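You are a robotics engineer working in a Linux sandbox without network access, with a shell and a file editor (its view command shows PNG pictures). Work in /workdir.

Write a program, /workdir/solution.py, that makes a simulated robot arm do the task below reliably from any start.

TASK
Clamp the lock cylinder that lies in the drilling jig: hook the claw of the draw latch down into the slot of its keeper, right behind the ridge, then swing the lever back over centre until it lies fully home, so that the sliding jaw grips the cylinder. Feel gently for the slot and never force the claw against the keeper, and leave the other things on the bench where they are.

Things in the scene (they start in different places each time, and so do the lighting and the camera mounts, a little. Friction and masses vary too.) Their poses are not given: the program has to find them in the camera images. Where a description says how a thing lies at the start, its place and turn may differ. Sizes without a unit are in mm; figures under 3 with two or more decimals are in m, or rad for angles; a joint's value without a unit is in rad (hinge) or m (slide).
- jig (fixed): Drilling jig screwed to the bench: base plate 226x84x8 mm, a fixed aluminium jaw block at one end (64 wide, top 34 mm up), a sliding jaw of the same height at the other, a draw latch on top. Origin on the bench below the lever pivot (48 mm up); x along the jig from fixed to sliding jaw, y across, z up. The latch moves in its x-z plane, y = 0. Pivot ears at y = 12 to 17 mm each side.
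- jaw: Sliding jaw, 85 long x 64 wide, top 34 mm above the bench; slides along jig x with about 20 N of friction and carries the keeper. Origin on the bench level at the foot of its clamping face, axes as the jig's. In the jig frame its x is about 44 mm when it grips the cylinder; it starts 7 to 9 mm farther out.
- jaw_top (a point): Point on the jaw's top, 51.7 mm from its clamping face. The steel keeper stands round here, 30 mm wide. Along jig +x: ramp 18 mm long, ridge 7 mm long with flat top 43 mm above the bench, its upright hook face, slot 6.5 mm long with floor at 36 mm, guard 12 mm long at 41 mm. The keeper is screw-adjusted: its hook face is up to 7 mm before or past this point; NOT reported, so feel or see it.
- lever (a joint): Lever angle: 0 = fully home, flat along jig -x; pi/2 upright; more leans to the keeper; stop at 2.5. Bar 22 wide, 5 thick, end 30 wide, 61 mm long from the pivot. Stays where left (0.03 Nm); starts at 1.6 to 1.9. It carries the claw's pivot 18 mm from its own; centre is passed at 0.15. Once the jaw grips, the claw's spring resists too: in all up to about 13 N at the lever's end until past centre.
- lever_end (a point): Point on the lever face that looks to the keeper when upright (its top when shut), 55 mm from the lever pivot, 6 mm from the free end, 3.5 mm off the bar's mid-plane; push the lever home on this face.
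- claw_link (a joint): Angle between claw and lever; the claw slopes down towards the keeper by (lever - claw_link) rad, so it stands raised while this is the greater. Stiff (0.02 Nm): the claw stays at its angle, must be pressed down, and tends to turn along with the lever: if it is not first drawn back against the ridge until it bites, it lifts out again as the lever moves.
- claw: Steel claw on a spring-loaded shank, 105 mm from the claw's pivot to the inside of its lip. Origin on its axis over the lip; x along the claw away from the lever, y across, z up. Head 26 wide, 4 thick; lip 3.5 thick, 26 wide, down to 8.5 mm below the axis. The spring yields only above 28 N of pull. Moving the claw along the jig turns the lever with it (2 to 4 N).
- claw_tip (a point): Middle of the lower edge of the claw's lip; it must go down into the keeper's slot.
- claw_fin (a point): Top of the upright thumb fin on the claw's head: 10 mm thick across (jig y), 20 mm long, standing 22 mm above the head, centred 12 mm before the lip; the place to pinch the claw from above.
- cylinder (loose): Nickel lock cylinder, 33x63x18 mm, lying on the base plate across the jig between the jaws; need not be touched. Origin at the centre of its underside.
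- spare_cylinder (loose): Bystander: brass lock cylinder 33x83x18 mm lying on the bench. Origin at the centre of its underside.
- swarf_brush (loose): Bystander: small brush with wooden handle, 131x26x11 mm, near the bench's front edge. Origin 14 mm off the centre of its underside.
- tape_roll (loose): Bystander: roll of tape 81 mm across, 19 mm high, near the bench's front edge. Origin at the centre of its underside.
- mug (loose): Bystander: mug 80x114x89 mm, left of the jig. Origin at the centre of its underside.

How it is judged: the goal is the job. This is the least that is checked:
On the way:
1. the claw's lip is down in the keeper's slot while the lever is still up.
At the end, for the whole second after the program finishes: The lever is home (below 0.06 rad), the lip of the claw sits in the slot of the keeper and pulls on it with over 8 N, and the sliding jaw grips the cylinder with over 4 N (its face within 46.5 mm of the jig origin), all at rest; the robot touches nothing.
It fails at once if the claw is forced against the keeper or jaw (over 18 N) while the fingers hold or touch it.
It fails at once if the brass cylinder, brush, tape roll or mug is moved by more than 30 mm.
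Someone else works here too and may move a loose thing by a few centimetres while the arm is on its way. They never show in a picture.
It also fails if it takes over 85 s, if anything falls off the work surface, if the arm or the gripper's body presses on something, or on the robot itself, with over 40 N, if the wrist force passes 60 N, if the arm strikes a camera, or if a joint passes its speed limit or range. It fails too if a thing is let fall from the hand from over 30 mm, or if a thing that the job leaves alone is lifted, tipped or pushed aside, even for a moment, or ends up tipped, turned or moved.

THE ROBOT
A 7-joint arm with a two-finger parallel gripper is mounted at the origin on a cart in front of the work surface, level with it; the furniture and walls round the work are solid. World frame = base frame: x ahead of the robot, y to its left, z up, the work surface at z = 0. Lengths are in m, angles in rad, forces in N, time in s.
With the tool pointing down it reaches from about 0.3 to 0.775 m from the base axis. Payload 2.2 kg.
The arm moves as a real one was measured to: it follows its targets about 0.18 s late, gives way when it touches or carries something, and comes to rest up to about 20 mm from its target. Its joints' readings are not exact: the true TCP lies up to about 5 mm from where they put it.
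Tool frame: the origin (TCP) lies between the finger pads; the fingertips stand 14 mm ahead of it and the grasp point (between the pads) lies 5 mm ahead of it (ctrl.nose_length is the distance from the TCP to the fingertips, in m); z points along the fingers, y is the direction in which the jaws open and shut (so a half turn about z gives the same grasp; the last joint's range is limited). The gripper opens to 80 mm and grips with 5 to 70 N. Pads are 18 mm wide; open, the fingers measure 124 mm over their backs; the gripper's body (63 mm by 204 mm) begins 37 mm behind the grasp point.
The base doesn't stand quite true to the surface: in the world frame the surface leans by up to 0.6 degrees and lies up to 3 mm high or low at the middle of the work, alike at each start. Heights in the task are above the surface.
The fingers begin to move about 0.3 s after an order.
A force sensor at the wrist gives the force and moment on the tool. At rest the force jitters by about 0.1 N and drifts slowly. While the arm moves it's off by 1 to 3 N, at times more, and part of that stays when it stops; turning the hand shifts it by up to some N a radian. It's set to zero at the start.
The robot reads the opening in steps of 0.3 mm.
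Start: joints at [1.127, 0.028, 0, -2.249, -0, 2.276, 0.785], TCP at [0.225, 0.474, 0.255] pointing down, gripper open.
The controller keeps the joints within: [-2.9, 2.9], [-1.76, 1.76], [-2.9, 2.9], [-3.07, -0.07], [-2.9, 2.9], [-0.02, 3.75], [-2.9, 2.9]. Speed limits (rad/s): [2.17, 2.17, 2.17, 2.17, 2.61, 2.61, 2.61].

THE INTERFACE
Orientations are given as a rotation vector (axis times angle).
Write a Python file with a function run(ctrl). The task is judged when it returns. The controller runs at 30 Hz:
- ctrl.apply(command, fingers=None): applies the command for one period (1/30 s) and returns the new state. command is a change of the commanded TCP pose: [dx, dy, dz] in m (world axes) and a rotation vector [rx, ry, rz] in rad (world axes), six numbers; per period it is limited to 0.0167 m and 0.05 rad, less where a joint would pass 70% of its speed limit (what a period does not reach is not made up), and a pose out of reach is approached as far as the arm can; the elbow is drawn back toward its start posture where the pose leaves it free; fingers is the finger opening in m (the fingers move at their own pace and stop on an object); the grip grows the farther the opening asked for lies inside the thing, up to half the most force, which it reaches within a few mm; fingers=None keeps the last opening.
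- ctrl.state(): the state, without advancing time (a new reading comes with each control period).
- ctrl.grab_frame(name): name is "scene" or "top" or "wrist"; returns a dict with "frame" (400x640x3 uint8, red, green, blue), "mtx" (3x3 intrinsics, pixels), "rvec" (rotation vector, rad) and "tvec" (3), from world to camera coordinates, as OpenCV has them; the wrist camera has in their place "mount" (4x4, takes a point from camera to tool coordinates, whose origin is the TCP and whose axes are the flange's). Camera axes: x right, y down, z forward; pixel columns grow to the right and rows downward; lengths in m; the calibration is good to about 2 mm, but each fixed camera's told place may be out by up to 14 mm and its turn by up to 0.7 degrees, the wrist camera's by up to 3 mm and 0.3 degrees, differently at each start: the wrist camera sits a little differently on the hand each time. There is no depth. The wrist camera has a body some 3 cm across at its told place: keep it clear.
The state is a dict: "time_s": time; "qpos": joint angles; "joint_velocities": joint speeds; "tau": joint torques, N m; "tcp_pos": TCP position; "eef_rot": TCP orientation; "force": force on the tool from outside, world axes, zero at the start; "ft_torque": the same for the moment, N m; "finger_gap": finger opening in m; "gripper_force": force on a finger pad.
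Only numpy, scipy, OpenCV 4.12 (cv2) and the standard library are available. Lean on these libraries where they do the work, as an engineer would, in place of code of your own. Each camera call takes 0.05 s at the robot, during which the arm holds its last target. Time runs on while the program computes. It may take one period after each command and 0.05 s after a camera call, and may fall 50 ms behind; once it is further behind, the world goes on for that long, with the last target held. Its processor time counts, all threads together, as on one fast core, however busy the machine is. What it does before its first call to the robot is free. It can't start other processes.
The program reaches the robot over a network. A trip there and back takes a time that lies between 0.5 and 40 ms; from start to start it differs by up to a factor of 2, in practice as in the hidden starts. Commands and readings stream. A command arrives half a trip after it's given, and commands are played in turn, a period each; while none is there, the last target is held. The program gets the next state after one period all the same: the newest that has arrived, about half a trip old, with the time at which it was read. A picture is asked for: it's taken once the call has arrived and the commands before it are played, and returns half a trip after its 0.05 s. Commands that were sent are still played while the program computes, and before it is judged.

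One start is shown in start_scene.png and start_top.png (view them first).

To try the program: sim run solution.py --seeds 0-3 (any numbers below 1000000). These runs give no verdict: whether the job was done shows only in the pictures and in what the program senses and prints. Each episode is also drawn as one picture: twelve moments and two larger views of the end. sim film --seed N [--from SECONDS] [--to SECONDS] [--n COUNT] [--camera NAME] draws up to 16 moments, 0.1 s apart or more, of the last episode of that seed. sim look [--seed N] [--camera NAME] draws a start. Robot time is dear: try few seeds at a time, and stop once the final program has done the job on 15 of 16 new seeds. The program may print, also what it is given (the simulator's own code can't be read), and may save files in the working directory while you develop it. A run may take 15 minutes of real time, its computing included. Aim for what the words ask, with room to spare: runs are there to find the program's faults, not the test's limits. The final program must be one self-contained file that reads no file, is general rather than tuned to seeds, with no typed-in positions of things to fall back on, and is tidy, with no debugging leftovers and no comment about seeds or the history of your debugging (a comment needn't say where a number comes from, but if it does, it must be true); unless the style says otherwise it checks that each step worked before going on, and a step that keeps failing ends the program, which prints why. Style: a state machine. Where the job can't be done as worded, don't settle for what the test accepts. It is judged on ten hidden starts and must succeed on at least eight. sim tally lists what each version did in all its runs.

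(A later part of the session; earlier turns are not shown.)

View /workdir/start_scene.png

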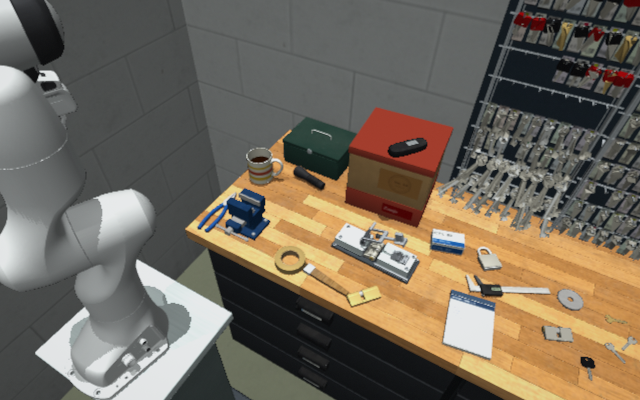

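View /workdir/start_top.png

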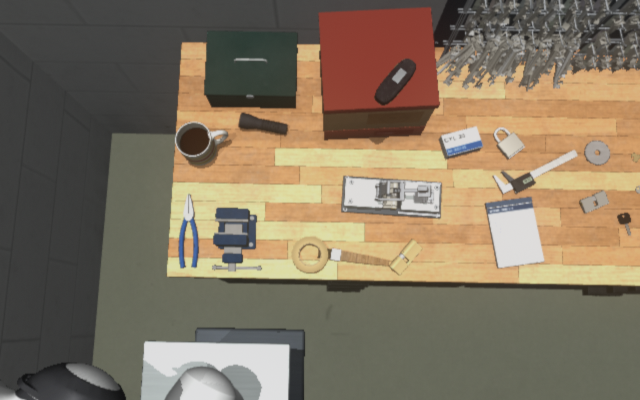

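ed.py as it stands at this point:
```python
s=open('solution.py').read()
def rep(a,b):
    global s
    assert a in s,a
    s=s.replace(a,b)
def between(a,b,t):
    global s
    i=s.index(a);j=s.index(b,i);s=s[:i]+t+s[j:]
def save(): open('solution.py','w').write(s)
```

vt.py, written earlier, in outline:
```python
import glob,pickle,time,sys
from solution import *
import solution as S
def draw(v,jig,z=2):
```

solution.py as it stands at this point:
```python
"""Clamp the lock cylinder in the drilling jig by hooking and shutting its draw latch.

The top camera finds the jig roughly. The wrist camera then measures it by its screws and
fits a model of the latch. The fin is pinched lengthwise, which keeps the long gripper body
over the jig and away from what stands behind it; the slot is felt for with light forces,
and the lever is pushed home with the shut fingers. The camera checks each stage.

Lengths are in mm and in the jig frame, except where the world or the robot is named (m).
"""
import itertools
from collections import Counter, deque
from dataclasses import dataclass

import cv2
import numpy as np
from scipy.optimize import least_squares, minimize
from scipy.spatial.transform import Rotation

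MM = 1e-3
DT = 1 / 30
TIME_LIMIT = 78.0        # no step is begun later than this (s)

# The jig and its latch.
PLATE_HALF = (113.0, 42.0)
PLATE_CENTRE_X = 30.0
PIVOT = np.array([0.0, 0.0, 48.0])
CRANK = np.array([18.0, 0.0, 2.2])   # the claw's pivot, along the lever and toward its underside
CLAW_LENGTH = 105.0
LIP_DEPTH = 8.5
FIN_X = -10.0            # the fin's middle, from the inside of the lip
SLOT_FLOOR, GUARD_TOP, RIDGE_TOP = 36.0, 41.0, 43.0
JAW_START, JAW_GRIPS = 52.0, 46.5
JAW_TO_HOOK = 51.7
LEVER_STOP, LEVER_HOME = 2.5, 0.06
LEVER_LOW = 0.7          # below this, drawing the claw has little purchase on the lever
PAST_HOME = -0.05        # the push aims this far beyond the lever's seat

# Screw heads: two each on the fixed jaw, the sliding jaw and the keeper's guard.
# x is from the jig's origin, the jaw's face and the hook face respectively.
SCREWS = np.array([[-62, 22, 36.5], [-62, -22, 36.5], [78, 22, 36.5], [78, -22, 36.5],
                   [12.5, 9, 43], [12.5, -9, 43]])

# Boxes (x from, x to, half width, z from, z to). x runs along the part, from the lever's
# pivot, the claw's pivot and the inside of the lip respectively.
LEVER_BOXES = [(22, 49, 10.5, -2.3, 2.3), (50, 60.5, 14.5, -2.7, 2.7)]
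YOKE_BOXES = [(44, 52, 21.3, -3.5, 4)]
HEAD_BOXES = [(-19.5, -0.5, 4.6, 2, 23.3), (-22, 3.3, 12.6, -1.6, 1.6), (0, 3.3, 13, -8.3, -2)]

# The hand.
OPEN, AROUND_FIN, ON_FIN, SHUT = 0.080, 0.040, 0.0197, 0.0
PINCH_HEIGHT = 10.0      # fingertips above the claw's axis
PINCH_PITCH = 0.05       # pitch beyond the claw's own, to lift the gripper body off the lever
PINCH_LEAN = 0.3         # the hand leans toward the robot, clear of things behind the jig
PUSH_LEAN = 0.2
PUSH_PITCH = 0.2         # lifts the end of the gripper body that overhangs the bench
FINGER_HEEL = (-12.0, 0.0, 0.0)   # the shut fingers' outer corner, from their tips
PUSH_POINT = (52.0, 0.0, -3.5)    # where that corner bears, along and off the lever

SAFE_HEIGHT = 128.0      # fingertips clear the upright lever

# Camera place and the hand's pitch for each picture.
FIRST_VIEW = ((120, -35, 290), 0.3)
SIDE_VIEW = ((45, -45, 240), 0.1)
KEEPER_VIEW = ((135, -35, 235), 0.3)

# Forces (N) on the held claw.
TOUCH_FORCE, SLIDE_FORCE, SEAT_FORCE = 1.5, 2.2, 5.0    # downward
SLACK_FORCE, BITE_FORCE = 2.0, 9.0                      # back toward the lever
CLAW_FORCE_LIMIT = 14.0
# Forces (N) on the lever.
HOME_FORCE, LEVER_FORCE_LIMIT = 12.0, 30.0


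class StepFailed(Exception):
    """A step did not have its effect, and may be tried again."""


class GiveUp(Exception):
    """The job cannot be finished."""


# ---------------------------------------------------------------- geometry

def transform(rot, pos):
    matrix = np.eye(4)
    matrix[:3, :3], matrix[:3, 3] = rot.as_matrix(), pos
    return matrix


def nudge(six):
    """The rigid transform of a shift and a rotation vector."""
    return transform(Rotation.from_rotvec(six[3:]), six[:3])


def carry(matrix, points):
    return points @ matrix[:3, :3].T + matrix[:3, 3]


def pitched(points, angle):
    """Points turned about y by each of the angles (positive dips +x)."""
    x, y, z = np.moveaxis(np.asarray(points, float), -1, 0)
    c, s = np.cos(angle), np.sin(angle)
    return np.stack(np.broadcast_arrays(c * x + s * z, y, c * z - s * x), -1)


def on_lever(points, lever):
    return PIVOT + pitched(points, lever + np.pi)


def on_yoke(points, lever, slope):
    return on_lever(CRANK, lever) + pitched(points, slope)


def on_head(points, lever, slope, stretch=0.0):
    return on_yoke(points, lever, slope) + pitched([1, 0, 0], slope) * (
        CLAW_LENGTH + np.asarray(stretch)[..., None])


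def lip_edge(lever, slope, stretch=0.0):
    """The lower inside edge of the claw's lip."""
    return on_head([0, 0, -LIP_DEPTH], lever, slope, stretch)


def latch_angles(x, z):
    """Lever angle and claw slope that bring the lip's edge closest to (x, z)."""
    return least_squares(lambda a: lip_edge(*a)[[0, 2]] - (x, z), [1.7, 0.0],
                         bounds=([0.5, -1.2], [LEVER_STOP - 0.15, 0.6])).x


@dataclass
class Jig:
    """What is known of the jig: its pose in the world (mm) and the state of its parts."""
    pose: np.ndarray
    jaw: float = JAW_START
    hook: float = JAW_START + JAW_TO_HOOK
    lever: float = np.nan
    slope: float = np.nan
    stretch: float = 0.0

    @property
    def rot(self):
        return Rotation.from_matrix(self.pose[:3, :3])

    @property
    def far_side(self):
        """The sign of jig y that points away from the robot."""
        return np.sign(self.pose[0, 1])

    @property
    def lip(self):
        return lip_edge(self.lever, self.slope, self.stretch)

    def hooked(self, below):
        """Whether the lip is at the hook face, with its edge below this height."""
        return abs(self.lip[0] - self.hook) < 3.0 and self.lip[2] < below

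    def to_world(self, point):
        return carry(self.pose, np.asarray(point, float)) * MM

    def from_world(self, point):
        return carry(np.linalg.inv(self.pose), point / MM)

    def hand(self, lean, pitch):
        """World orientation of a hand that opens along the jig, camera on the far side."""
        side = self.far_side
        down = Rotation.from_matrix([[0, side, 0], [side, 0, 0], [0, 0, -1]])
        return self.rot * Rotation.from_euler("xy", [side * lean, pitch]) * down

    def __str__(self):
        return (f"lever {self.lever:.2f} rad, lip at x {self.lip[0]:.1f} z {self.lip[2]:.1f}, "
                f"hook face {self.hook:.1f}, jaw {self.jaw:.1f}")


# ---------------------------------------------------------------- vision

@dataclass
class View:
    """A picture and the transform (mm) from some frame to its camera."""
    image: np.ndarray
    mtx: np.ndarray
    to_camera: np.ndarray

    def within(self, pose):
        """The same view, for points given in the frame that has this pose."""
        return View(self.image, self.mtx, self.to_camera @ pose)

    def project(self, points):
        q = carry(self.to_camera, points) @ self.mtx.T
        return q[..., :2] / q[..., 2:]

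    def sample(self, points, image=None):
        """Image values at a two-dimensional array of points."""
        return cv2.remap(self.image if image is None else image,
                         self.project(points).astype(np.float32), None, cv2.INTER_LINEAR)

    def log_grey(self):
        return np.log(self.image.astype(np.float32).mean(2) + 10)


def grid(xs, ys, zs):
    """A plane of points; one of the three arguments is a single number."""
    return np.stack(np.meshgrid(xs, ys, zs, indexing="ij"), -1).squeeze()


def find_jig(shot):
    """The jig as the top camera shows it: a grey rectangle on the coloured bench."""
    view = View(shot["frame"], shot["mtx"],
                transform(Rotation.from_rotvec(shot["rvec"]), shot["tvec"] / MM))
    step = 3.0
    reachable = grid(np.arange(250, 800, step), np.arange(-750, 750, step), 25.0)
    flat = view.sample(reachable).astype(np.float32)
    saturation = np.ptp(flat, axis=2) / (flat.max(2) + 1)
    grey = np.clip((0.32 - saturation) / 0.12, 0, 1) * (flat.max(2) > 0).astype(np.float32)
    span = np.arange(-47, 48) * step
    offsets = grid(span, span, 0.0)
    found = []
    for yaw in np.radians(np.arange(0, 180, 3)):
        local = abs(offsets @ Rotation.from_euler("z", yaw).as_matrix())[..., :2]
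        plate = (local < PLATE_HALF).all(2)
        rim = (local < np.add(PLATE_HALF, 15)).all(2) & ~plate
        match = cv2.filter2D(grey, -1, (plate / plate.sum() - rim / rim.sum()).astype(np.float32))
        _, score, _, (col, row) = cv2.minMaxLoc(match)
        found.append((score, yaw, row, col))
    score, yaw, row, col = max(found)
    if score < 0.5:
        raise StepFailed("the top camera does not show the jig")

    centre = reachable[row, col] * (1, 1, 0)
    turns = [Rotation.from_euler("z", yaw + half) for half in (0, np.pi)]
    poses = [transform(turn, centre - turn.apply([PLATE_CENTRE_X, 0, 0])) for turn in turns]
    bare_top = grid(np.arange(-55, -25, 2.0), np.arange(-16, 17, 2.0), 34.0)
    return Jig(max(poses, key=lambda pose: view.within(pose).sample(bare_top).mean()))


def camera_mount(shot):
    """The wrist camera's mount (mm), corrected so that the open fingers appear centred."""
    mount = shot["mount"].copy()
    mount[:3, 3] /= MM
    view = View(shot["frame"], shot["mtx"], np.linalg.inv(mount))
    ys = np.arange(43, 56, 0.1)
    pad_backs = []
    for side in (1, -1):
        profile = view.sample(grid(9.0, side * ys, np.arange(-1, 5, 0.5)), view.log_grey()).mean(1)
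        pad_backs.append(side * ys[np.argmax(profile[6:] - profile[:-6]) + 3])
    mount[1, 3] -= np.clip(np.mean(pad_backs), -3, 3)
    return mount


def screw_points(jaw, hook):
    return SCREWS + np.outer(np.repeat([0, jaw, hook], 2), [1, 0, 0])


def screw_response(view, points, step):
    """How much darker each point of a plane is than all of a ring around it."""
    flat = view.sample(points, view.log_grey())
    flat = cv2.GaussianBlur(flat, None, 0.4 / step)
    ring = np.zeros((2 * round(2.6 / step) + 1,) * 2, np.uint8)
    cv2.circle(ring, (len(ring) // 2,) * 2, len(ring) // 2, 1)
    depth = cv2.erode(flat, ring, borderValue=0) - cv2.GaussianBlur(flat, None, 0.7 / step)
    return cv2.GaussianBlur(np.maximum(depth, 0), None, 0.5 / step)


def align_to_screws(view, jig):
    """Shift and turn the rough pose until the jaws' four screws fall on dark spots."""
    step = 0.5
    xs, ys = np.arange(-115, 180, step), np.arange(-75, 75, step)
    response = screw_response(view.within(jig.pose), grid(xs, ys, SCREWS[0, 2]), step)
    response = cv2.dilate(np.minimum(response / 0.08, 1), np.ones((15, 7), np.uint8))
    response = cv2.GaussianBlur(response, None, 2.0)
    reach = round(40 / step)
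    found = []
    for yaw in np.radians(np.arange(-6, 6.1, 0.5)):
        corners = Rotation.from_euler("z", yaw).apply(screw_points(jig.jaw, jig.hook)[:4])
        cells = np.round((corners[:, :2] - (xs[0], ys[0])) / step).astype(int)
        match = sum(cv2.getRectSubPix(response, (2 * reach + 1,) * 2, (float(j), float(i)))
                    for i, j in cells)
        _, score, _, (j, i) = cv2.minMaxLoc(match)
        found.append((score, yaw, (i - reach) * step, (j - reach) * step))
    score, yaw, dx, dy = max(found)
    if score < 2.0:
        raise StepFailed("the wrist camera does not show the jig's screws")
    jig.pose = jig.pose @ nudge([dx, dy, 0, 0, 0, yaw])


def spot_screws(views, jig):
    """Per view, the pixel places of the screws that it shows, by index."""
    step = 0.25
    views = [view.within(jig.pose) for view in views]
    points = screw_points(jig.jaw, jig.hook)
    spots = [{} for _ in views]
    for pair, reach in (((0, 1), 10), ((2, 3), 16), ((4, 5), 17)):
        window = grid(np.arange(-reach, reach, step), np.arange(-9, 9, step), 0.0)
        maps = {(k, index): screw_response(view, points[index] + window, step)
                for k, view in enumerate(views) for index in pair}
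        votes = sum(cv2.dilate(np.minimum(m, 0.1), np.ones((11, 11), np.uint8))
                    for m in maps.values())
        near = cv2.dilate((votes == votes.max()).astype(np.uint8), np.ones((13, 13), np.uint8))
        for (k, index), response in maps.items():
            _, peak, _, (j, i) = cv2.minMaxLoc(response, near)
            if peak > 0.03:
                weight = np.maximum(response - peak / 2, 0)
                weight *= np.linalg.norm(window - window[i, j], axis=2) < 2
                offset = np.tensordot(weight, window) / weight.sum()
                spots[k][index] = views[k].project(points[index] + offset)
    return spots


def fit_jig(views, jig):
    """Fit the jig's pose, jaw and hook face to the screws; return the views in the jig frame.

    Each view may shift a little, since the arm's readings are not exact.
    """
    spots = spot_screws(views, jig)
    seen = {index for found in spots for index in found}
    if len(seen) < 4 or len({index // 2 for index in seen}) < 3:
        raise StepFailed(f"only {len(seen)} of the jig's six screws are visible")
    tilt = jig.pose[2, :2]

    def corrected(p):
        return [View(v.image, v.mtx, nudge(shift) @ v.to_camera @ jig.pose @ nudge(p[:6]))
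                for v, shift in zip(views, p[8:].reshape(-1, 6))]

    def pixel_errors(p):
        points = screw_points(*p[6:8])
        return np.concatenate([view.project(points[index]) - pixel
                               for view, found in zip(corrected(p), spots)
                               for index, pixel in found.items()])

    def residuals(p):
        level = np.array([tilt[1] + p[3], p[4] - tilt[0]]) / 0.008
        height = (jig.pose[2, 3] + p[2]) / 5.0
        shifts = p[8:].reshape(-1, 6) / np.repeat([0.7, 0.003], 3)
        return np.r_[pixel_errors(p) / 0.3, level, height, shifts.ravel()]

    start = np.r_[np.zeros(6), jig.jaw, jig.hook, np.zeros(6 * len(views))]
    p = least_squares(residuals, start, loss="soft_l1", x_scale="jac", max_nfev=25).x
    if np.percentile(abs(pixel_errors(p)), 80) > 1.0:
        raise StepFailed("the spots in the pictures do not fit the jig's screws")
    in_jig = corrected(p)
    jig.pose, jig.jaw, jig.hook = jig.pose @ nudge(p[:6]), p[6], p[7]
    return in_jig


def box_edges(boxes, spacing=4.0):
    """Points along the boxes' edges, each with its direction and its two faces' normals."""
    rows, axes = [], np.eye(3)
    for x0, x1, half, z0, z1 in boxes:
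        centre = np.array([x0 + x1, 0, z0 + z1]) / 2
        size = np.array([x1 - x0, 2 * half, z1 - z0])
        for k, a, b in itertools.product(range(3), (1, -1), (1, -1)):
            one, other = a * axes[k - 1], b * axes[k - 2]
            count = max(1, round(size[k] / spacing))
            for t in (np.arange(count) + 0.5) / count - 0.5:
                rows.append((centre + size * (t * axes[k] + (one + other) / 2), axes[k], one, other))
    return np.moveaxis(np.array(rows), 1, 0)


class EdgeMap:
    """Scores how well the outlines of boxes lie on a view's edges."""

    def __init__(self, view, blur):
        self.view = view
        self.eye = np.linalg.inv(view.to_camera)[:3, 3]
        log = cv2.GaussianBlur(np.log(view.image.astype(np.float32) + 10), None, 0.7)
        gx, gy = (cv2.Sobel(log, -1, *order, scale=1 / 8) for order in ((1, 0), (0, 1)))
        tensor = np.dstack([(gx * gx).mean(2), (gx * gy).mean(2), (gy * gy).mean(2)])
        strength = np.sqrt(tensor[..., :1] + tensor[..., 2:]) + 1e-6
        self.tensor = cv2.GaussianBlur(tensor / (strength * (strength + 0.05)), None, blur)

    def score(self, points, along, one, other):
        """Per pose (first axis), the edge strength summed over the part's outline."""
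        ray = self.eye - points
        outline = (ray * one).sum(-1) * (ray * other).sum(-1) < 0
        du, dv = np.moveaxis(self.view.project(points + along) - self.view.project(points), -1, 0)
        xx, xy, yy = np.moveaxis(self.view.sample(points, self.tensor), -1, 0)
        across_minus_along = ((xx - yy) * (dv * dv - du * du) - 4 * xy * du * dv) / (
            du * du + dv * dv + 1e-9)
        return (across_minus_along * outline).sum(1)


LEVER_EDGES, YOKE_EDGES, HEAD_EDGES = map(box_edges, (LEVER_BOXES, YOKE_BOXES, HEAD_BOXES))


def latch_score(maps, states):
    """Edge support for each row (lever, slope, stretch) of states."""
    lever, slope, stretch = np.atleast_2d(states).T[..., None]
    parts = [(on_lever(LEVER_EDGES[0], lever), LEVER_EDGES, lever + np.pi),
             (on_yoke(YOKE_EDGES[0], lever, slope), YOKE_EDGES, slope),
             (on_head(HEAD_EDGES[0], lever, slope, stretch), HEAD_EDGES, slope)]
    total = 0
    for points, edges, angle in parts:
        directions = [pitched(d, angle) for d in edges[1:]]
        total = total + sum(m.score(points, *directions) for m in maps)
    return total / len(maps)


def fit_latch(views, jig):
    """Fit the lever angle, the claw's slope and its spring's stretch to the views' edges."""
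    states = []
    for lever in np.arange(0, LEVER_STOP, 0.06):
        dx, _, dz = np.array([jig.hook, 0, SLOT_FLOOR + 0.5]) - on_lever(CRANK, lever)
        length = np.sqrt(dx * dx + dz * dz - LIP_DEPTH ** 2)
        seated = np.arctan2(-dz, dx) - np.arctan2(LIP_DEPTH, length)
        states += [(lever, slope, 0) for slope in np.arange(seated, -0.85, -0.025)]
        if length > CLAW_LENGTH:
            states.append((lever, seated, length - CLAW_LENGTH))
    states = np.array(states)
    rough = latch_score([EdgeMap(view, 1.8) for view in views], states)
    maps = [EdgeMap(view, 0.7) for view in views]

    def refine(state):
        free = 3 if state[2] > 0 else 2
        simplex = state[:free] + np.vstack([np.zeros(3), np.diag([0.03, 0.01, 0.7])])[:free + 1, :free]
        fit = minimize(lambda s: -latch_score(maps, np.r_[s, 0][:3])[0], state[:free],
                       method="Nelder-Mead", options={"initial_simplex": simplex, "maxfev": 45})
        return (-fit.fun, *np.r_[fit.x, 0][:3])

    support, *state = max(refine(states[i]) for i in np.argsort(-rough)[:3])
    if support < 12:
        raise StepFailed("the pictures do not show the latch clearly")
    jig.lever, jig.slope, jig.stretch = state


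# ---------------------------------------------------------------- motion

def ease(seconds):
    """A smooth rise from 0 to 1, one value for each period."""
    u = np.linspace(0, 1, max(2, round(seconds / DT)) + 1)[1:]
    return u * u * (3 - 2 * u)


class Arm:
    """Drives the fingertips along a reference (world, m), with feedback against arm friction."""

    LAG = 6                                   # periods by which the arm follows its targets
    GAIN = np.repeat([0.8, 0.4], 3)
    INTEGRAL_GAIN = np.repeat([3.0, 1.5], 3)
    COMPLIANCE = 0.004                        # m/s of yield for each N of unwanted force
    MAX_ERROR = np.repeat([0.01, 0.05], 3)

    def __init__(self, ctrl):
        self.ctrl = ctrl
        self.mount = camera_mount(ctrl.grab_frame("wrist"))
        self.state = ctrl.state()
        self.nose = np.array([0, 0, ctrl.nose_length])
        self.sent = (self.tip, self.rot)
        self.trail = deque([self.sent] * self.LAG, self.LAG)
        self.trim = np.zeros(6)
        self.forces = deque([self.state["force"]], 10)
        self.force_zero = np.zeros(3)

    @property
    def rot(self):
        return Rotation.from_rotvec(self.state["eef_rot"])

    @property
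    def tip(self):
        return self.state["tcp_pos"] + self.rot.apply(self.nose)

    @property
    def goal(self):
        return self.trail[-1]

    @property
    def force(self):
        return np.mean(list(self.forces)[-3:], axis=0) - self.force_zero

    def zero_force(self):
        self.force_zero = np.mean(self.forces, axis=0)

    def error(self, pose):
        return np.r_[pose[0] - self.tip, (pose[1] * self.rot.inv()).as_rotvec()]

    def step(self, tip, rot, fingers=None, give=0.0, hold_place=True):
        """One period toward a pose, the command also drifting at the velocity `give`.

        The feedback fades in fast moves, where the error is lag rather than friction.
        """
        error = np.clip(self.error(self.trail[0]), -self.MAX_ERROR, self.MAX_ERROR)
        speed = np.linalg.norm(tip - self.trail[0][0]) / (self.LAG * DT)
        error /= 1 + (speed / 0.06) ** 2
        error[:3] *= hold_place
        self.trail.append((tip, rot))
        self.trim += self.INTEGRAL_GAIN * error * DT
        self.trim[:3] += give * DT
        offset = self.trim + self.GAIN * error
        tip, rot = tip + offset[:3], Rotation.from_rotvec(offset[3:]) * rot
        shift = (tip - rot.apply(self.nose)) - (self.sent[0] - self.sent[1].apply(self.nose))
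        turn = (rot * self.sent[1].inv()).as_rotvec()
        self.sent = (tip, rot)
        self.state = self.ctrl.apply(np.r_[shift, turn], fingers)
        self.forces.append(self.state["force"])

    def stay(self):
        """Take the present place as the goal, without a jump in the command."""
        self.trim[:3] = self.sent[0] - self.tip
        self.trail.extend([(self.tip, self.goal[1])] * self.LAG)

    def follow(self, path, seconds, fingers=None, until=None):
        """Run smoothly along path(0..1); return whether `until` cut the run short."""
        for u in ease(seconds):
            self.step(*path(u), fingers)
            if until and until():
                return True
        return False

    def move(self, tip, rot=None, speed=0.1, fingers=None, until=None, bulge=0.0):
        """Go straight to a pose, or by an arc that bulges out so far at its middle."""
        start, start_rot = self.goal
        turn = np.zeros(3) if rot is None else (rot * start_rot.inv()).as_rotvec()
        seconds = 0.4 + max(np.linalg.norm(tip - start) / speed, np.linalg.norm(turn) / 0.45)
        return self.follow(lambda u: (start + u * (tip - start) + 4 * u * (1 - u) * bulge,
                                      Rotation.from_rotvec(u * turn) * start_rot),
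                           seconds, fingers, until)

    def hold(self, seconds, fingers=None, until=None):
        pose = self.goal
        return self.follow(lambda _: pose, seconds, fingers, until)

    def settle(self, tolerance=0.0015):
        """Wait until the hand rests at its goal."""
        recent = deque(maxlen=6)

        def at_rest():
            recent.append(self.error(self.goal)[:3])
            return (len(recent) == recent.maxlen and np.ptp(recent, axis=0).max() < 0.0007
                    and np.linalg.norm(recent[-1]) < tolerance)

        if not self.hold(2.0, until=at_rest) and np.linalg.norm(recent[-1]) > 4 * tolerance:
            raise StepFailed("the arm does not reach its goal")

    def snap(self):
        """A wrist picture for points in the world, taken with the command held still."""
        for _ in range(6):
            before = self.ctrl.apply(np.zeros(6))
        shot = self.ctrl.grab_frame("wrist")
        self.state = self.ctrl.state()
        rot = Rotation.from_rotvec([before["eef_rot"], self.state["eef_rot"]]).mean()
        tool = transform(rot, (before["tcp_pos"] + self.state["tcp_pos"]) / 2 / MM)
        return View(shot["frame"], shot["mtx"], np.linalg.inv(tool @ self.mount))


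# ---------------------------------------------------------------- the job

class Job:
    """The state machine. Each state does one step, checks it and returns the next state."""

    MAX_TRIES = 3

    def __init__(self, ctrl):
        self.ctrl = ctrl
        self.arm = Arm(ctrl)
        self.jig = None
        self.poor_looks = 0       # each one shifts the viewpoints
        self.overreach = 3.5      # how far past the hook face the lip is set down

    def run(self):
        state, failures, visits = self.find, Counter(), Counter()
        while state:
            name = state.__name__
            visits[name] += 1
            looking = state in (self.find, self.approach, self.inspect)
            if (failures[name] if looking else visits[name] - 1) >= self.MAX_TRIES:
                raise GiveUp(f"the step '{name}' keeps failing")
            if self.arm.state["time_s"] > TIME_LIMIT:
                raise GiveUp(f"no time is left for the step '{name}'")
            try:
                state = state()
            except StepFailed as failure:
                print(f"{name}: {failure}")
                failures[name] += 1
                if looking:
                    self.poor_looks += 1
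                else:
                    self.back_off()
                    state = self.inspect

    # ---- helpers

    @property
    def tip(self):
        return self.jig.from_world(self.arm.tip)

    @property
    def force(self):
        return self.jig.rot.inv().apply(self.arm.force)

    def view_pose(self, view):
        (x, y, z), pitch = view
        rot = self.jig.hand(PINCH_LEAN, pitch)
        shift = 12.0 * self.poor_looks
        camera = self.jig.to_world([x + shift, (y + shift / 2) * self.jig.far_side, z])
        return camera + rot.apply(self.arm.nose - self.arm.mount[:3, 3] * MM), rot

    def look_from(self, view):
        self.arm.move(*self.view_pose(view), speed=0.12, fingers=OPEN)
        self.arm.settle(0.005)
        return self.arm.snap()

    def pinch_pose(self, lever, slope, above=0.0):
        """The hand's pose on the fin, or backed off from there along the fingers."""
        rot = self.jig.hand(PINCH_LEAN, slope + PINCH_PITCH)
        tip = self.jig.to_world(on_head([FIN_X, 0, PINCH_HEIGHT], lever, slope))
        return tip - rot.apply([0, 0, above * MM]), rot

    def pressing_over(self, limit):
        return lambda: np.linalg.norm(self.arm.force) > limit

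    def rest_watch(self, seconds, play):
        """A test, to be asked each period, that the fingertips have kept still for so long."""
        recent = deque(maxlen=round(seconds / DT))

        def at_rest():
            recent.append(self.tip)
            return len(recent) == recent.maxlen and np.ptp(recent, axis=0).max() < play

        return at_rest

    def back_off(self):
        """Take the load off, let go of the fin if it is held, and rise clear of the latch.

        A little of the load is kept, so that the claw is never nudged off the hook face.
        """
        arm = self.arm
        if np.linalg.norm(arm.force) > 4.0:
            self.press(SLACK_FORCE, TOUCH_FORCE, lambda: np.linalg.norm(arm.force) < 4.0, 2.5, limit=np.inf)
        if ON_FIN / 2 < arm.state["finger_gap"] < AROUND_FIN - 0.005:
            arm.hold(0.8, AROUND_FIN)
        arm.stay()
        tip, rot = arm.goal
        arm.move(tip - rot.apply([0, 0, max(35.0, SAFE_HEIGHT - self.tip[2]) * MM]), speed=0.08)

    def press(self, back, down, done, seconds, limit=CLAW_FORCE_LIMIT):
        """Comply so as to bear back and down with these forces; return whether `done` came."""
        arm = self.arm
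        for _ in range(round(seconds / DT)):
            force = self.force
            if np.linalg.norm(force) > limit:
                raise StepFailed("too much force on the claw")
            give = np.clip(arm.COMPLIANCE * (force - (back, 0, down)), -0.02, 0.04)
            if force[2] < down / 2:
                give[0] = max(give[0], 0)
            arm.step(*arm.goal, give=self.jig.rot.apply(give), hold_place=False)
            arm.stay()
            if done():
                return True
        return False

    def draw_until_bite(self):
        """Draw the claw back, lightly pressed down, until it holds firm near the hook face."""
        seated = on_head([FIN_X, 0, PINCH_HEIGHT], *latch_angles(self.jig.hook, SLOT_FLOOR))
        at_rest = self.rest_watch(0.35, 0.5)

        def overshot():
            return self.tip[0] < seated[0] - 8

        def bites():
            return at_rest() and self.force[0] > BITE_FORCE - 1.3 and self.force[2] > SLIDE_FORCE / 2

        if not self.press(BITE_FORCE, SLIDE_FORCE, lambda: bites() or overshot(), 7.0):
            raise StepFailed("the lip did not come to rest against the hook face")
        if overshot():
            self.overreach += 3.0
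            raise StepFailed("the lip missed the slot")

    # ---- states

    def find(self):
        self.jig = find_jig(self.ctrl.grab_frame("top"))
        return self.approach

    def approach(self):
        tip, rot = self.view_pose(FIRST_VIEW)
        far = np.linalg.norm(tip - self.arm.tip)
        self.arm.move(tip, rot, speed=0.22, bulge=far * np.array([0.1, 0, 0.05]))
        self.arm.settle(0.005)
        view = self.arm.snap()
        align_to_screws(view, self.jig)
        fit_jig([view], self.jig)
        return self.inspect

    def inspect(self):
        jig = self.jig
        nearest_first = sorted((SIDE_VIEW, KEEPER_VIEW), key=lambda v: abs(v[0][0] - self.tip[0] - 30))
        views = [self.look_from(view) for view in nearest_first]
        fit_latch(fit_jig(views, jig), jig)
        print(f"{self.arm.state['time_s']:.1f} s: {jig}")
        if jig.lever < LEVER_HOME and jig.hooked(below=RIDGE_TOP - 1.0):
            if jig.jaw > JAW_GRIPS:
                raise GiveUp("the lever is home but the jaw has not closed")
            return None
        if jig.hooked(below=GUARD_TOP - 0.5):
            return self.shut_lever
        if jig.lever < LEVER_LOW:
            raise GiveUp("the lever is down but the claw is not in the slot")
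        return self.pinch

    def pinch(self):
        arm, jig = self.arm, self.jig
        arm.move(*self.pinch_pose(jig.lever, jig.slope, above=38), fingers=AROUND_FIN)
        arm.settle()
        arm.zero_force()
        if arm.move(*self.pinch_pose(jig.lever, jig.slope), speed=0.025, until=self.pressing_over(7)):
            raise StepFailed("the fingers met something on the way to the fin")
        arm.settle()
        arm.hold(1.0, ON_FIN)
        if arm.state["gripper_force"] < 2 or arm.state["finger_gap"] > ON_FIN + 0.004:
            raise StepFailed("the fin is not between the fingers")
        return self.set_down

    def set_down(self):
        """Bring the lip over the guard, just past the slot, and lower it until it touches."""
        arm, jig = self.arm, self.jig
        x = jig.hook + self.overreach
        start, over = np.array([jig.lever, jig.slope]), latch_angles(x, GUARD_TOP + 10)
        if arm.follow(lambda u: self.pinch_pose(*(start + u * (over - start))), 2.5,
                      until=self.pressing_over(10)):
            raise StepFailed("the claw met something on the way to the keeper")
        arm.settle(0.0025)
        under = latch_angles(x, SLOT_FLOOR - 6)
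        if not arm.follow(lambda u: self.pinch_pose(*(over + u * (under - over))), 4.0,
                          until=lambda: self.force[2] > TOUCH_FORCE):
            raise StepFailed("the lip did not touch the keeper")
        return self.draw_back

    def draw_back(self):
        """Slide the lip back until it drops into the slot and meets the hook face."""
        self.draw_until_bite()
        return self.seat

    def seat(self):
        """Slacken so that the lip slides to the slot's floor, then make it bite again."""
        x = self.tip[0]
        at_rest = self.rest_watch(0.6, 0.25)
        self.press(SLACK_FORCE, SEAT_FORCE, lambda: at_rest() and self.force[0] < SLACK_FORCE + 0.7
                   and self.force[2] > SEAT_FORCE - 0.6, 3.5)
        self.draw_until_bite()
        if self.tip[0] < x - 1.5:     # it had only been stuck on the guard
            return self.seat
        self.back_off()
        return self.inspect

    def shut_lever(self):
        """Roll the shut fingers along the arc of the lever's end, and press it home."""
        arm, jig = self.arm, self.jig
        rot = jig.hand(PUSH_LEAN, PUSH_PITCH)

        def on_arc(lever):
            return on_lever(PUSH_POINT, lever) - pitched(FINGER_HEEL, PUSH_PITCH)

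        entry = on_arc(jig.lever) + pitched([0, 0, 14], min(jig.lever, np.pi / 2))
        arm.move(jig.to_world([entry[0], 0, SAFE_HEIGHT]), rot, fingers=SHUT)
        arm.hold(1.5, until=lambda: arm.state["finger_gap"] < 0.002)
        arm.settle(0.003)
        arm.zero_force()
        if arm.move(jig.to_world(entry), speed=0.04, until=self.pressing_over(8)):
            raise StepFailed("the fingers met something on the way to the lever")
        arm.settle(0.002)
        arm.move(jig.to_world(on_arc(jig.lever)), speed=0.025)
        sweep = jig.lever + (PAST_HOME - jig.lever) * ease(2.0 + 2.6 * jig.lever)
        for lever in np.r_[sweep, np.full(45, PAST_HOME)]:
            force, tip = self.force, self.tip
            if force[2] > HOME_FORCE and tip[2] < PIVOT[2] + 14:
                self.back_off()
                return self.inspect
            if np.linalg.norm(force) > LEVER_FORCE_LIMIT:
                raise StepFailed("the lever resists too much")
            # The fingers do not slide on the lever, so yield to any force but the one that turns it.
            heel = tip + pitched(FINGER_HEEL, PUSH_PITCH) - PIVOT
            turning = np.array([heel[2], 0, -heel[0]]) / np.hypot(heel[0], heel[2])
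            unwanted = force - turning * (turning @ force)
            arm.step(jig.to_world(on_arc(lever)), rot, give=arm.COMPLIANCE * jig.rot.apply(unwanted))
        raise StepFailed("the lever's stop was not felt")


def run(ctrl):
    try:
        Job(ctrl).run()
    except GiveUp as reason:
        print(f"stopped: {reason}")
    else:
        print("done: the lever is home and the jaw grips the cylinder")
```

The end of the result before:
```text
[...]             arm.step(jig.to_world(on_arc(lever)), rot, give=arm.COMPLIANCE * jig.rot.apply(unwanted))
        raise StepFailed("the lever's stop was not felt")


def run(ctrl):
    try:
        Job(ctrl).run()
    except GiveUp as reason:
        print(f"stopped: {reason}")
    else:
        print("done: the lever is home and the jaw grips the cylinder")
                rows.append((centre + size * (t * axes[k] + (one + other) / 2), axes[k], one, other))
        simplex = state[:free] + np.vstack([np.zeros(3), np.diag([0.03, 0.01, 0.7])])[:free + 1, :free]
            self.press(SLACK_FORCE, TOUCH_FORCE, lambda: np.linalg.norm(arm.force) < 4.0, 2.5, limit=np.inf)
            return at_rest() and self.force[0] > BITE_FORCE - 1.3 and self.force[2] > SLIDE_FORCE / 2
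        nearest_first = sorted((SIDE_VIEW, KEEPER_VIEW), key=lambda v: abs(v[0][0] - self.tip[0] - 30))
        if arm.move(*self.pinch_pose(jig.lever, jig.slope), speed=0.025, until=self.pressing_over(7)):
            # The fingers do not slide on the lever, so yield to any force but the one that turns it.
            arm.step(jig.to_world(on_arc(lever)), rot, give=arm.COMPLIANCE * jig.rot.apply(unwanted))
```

```bash
cd /workdir; python3 - <<'E'
from ed import *
rep("""                rows.append((centre + size * (t * axes[k] + (one + other) / 2), axes[k], one, other))""","""                point = centre + size * (t * axes[k] + (one + other) / 2)
                rows.append((point, axes[k], one, other))""")
rep("""        simplex = state[:free] + np.vstack([np.zeros(3), np.diag([0.03, 0.01, 0.7])])[:free + 1, :free]""","""        simplex = state[:free] + np.vstack([np.zeros(free), np.diag([0.03, 0.01, 0.7][:free])])""")
rep("""        if np.linalg.norm(arm.force) > 4.0:
            self.press(SLACK_FORCE, TOUCH_FORCE, lambda: np.linalg.norm(arm.force) < 4.0, 2.5, limit=np.inf)""","""        loaded = self.pressing_over(4.0)
        if loaded():
            self.press(SLACK_FORCE, TOUCH_FORCE, lambda: not loaded(), 2.5, limit=np.inf)""")
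rep("""            return at_rest() and self.force[0] > BITE_FORCE - 1.3 and self.force[2] > SLIDE_FORCE / 2""","""            back, _, down = self.force
            return at_rest() and back > BITE_FORCE - 1.3 and down > SLIDE_FORCE / 2""")
rep("""        nearest_first = sorted((SIDE_VIEW, KEEPER_VIEW), key=lambda v: abs(v[0][0] - self.tip[0] - 30))""","""        nearest_first = sorted((SIDE_VIEW, KEEPER_VIEW),
                               key=lambda v: np.linalg.norm(self.view_pose(v)[0] - self.arm.tip))""")
rep("""        if arm.move(*self.pinch_pose(jig.lever, jig.slope), speed=0.025, until=self.pressing_over(7)):""","""        on_fin = self.pinch_pose(jig.lever, jig.slope)
        if arm.move(*on_fin, speed=0.025, until=self.pressing_over(7)):""")
rep("""            if force[2] < down / 2:
                give[0] = max(give[0], 0)""","""            if force[2] < down / 2:       # draw back only while pressing down
                give[0] = max(give[0], min(arm.COMPLIANCE * force[0], 0))""")
between("            # The fingers do not slide",'        raise StepFailed("the lever\'s stop','''            heel = tip + pitched(FINGER_HEEL, PUSH_PITCH) - PIVOT
            reached = np.arctan2(heel[2], -heel[0])
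            turning = pitched([0, 0, 1], reached)
            if LEVER_LOW + 0.3 < reached < jig.lever - 0.4 and turning @ force < IDLE_FORCE:
                raise StepFailed("the lever turns without drawing the jaw")
            # The fingers hardly slide on the lever, so yield to all force that does not turn it.
            give = arm.COMPLIANCE * (force - turning * (turning @ force))
            arm.step(jig.to_world(on_arc(lever)), rot, give=jig.rot.apply(give))
''')
rep("HOME_FORCE, LEVER_FORCE_LIMIT = 12.0, 30.0","IDLE_FORCE, HOME_FORCE, LEVER_FORCE_LIMIT = 2.0, 12.0, 30.0")
rep("off the lever\n\nSAFE","off the lever\nSAFE")
save()
E
awk 'length>100' solution.py
python3 - <<'E'
from vt import *
for n in sorted(glob.glob('d/r_*')):
    L=pickle.load(open(n,'rb'));log=np.array(L['log']);t0=[t for t,k in L['marks'] if k=='shut_lever'][0];t1=L['marks'][-2][0];th=L['fits'][1][1]['lever']
    l=log[(log[:,0]>t0+5)&(log[:,0]<t1)];h=l[:,4:7]+pitched(FINGER_HEEL,.2)-PIVOT;a=np.arctan2(h[:,2],-h[:,0]);f=(pitched([0,0,1],a)*l[:,7:10]).sum(1);m=(a>1)&(a<th-.4)
    print(n,th,f[m].min() if m.any() else None)
E
for s in $(seq 200 239); do sim look --seed $s --camera top; done >/dev/null
python3 - <<'E'
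from vt import *
import solution as S
t=pickle.load(open('d/e0.pkl','rb'))['top'];src=open('solution.py').read()
src=src.replace("    return Jig(max(poses","    print('%.2f'%score,centre[:2].round(),round(np.degrees(yaw))-180,'bright ratio %.2f'%(view.within(poses[1]).sample(bare_top).mean()/view.within(poses[0]).sample(bare_top).mean()),end=' | ')\n    return Jig(max(poses")
G={'__name__':'solution'};exec(src,G)
for k,n in enumerate(sorted(glob.glob('pics/look_*'))):
    if n.endswith(('_7.png','_8.png')):continue
    G['find_jig'](dict(t,frame=cv2.imread(n)[...,::-1].copy()))
    if k%3==2:print()
E
```

```text
d/r_460_240.pkl 1.7265024805068965 6.51026726952453
d/r_470_260.pkl 1.4491573963273936 4.546655556824657
d/r_480_210.pkl 1.7410470445560295 6.6267675110051645
d/r_500_210.pkl 2.06750771122881 8.015889423210732
d/r_510_200.pkl 1.7888150024414051 6.857806224527411
d/r_540_190.pkl 1.653753665509044 5.876162724621145
0.94 [ 508. -291.] -111 bright ratio 1.35 | 0.95 [ 556. -183.] -99 bright ratio 1.62 | 0.85 [ 520. -255.] -102 bright ratio 1.21 | 
0.83 [ 517. -276.] -84 bright ratio 1.31 | 0.91 [ 538. -369.] -102 bright ratio 1.29 | 0.94 [ 499. -228.] -111 bright ratio 1.40 | 
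0.88 [ 490. -252.] -81 bright ratio 1.16 | 0.94 [ 547. -375.] -81 bright ratio 1.27 | 0.94 [ 505. -276.] -75 bright ratio 1.24 | 
0.77 [ 514. -264.] -72 bright ratio 1.13 | 0.91 [ 496. -228.] -90 bright ratio 1.29 | 0.96 [ 547. -321.] -84 bright ratio 1.52 | 
0.91 [ 532. -297.] -93 bright ratio 1.89 | 0.90 [ 487. -282.] -99 bright ratio 1.26 | 0.91 [ 493. -279.] -102 bright ratio 1.34 | 
0.92 [ 517. -297.] -96 bright ratio 0.98 | 0.91 [ 502. -282.] -108 bright ratio 1.34 | 0.84 [ 448. -255.] -105 bright ratio 1.13 | 
0.90 [ 526. -327.] -87 bright ratio 1.69 | 0.76 [ 526. -228.] -90 bright ratio 1.31 | 0.91 [ 511. -222.] -99 bright ratio 1.20 | 
0.93 [ 508. -282.] -81 bright ratio 1.25 | 0.93 [ 502. -351.] -81 bright ratio 1.32 | 0.91 [ 499. -255.] -75 bright ratio 1.36 | 
0.87 [ 499. -204.] -105 bright ratio 1.18 | 0.92 [ 493. -300.] -81 bright ratio 1.22 | 0.95 [ 469. -282.] -90 bright ratio 1.33 | 
0.85 [ 529. -261.] -84 bright ratio 1.23 | 0.92 [ 544. -318.] -84 bright ratio 1.40 | 0.92 [ 475. -219.] -105 bright ratio 1.17 | 
0.92 [ 496. -318.] -102 bright ratio 1.17 | 0.94 [ 568. -378.] -78 bright ratio 1.20 | 0.93 [ 517. -336.] -90 bright ratio 1.14 | 
0.91 [ 487. -273.] -87 bright ratio 1.30 | 0.93 [ 481. -303.] -90 bright ratio 1.35 | 0.91 [ 517. -330.] -87 bright ratio 1.59 | 
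0.93 [ 460. -291.] -102 bright ratio 1.59 | 0.91 [ 538. -279.] -84 bright ratio 1.36 | 0.92 [ 520. -330.] -75 bright ratio 1.04 | 
0.89 [ 523. -303.] -78 bright ratio 1.36 | 0.92 [ 538. -261.] -93 bright ratio 1.32 | 0.90 [ 502. -315.] -72 bright ratio 1.28 | 
0.93 [ 553. -198.] -78 bright ratio 1.31 | 0.92 [ 487. -348.] -75 bright ratio 1.39 | 0.81 [ 511. -255.] -72 bright ratio 1.37 | 
0.93 [ 565. -192.] -84 bright ratio 1.39 | 0.92 [ 487. -303.] -84 bright ratio 1.66 | 0.88 [ 511. -339.] -75 bright ratio 1.32 | 
0.85 [ 529. -273.] -81 bright ratio 1.34 | 0.91 [ 511. -249.] -81 bright ratio 1.41 | 0.91 [ 472. -297.] -96 bright ratio 1.51 | 
0.90 [ 466. -294.] -102 bright ratio 1.21 | 0.90 [ 484. -390.] -87 bright ratio 1.58 | 0.92 [ 475. -333.] -96 bright ratio 1.39 | 
0.88 [ 511. -201.] -96 bright ratio 1.18 | 0.80 [ 511. -192.] -87 bright ratio 1.17 | 0.92 [ 457. -195.] -105 bright ratio 1.36 | 
0.93 [ 487. -378.] -99 bright ratio 1.20 | 0.91 [ 481. -288.] -87 bright ratio 1.17 | 0.95 [ 538. -246.] -108 bright ratio 1.22 | 
0.92 [ 523. -288.] -90 bright ratio 1.36 | 0.84 [ 460. -228.] -99 bright ratio 1.20 | 0.96 [ 469. -333.] -90 bright ratio 1.20 | 
0.94 [ 532. -180.] -102 bright ratio 1.20 | 0.91 [ 472. -204.] -96 bright ratio 1.34 | 0.76 [ 532. -279.] -78 bright ratio 1.14 | 
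0.94 [ 511. -222.] -87 bright ratio 1.87 | 0.94 [ 490. -237.] -84 bright ratio 1.17 | 
0.83 [ 520. -198.] -84 bright ratio 1.38 | 0.89 [ 499. -309.] -90 bright ratio 1.30 |
```

```bash
cd /workdir; python3 - <<'E'
from vt import *
t=pickle.load(open('d/e0.pkl','rb'))['top'];src=open('solution.py').read()
src=src.replace("    return Jig(max(poses","    return view,poses\n    return Jig(max(poses")
G={'__name__':'solution'};exec(src,G);o=[];ims=[]
for k,n in enumerate(sorted(glob.glob('pics/look_*'))):
    if n.endswith(('_7.png','_8.png')):continue
    v,P=G['find_jig'](dict(t,frame=cv2.imread(n)[...,::-1].copy()));f=[]
    for p in P:
        a=v.within(p).sample(grid(np.arange(-55,-25,2.),np.arange(-16,17,2.),34.)).mean(2)
        b=v.within(p).sample(grid(np.arange(-58,-28,2.),np.arange(-20,21,2.),34.)).mean(2)
        f.append([a.mean(),np.percentile(a,75),1/a.std(),1/abs(cv2.Laplacian(b,-1)).mean(),1/np.median(abs(cv2.Laplacian(b,-1))+.3),b.mean()/abs(cv2.Laplacian(b,-1)).mean()])
    o.append(np.divide(f[1],f[0]));ims.append(n)
o=np.array(o);print(np.sort(o,0)[:6]);print([ims[i] for i in np.argsort(o[:,0])[:3]])
E
```

```text
[[0.98 1.01 0.6  1.52 2.44 1.56]
 [1.04 1.02 0.88 1.76 3.47 1.69]
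 [1.13 1.03 0.97 2.32 5.24 2.73]
 [1.13 1.04 0.97 2.59 5.87 3.01]
 [1.14 1.04 1.02 3.29 6.1  4.34]
 [1.14 1.04 1.44 3.83 7.67 4.35]]
['pics/look_23.png', 'pics/look_44.png', 'pics/look_25.png']
<stdin>:11: RuntimeWarning: divide by zero encountered in scalar divide
```

```bash
cd /workdir; python3 - <<'E'
from ed import *
between("    bare_top = grid","\n\ndef camera_mount",'''    bare_top = grid(np.arange(-58, -28, 2.0), np.arange(-20, 21, 2.0), 34.0)

    def clutter(pose):
        """Low where the fixed jaw's bare top is, high where the claw and keeper are."""
        return np.median(abs(cv2.Laplacian(view.within(pose).sample(bare_top).mean(2), -1)))

    return Jig(min(poses, key=clutter))
''')
save()
from vt import *
t=pickle.load(open('d/e0.pkl','rb'))['top']
y=[find_jig(dict(t,frame=cv2.imread(n)[...,::-1].copy())).pose[1,0] for n in glob.glob('pics/look_*') if not n.endswith(('_7.png','_8.png'))];print(len(y),max(y))
E
sim run solution.py --seeds 1000-1007
```

```text
70 -0.9335804264972015
seed 1000: ran (56.1 s, 1.65 s of it while the program computed)
  peaks (forces smoothed over 0.04 s; joint_speed as a share of its limit): {'wrist_N': 13.71, 'joint_speed': 0.32}
  printed:
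    11.2 s: lever 1.86 rad, lip at x 108.2 z 70.1, hook face 104.8, jaw 52.3
    36.0 s: lever 1.89 rad, lip at x 105.3 z 38.4, hook face 104.3, jaw 51.7
    54.4 s: lever -0.01 rad, lip at x 96.5 z 38.2, hook face 96.8, jaw 44.3
    done: the lever is home and the jaw grips the cylinder
seed 1001: ran (11.12 s, 0.33 s of it while the program computed)
  peaks (forces smoothed over 0.04 s; joint_speed as a share of its limit): {'wrist_N': 0.69, 'joint_speed': 0.6}
  printed:
    approach: the wrist camera does not show the jig's screws
    approach: the wrist camera does not show the jig's screws
    approach: the wrist camera does not show the jig's screws
    stopped: the step 'approach' keeps failing
seed 1002: ran (53.66 s, 1.68 s of it while the program computed)
  peaks (forces smoothed over 0.04 s; joint_speed as a share of its limit): {'wrist_N': 12.72, 'joint_speed': 0.28}
  printed:
    9.7 s: lever 1.86 rad, lip at x 107.3 z 80.9, hook face 102.7, jaw 53.2
    34.3 s: lever 1.78 rad, lip at x 103.3 z 38.5, hook face 102.9, jaw 53.3
    51.9 s: lever -0.00 rad, lip at x 93.6 z 37.6, hook face 93.8, jaw 44.4
    done: the lever is home and the jaw grips the cylinder
seed 1003: ran (53.13 s, 1.62 s of it while the program computed)
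  peaks (forces smoothed over 0.04 s; joint_speed as a share of its limit): {'wrist_N': 14.39, 'joint_speed': 0.25}
  printed:
    approach: only 4 of the jig's six screws are visible
    12.3 s: lever 1.91 rad, lip at x 107.0 z 87.1, hook face 98.5, jaw 52.0
    35.8 s: lever 1.54 rad, lip at x 98.8 z 37.7, hook face 98.3, jaw 51.5
    51.4 s: lever 0.00 rad, lip at x 91.3 z 35.1, hook face 91.0, jaw 44.2
    done: the lever is home and the jaw grips the cylinder
seed 1004: ran (53.04 s, 1.65 s of it while the program computed)
  peaks (forces smoothed over 0.04 s; joint_speed as a share of its limit): {'wrist_N': 12.56, 'joint_speed': 0.55}
  printed:
    9.9 s: lever 1.70 rad, lip at x 95.1 z 111.9, hook face 100.6, jaw 53.0
    34.4 s: lever 1.65 rad, lip at x 100.6 z 37.6, hook face 100.2, jaw 52.5
    51.3 s: lever -0.01 rad, lip at x 91.7 z 38.1, hook face 92.1, jaw 44.4
    done: the lever is home and the jaw grips the cylinder
seed 1005: ran (54.92 s, 1.58 s of it while the program computed)
  peaks (forces smoothed over 0.04 s; joint_speed as a share of its limit): {'wrist_N': 12.82, 'joint_speed': 0.28}
  printed:
    9.5 s: lever 1.90 rad, lip at x 107.3 z 84.5, hook face 104.3, jaw 51.7
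    34.7 s: lever 1.89 rad, lip at x 105.3 z 38.3, hook face 104.1, jaw 51.5
    53.2 s: lever -0.01 rad, lip at x 96.9 z 38.0, hook face 96.9, jaw 44.6
    done: the lever is home and the jaw grips the cylinder
seed 1006: ran (54.51 s, 1.66 s of it while the program computed)
  peaks (forces smoothed over 0.04 s; joint_speed as a share of its limit): {'wrist_N': 13.38, 'joint_speed': 0.3}
  printed:
    9.5 s: lever 1.78 rad, lip at x 105.3 z 84.3, hook face 108.8, jaw 52.4
    34.5 s: lever 2.05 rad, lip at x 108.0 z 37.4, hook face 107.5, jaw 51.0
    52.8 s: lever -0.01 rad, lip at x 100.0 z 37.3, hook face 100.5, jaw 44.0
    done: the lever is home and the jaw grips the cylinder
seed 1007: ran (55.93 s, 1.59 s of it while the program computed)
  peaks (forces smoothed over 0.04 s; joint_speed as a share of its limit): {'wrist_N': 13.35, 'joint_speed': 0.32}
  printed:
    9.1 s: lever 1.70 rad, lip at x 103.9 z 84.4, hook face 104.4, jaw 52.9
    35.3 s: lever 1.88 rad, lip at x 104.7 z 38.7, hook face 104.3, jaw 52.7
    54.2 s: lever -0.01 rad, lip at x 95.7 z 38.4, hook face 95.9, jaw 44.4
    done: the lever is home and the jaw grips the cylinder
seed 1000 drawn, picture: /workdir/pics/film_33_1000.png
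seed 1001 drawn, picture: /workdir/pics/film_33_1001.png
seed 1002 drawn, picture: /workdir/pics/film_33_1002.png
seed 1003 drawn, picture: /workdir/pics/film_33_1003.png
seed 1004 drawn, picture: /workdir/pics/film_33_1004.png
seed 1005 drawn, picture: /workdir/pics/film_33_1005.png
seed 1006 drawn, picture: /workdir/pics/film_33_1006.png
seed 1007 drawn, picture: /workdir/pics/film_33_1007.png
8 run
```

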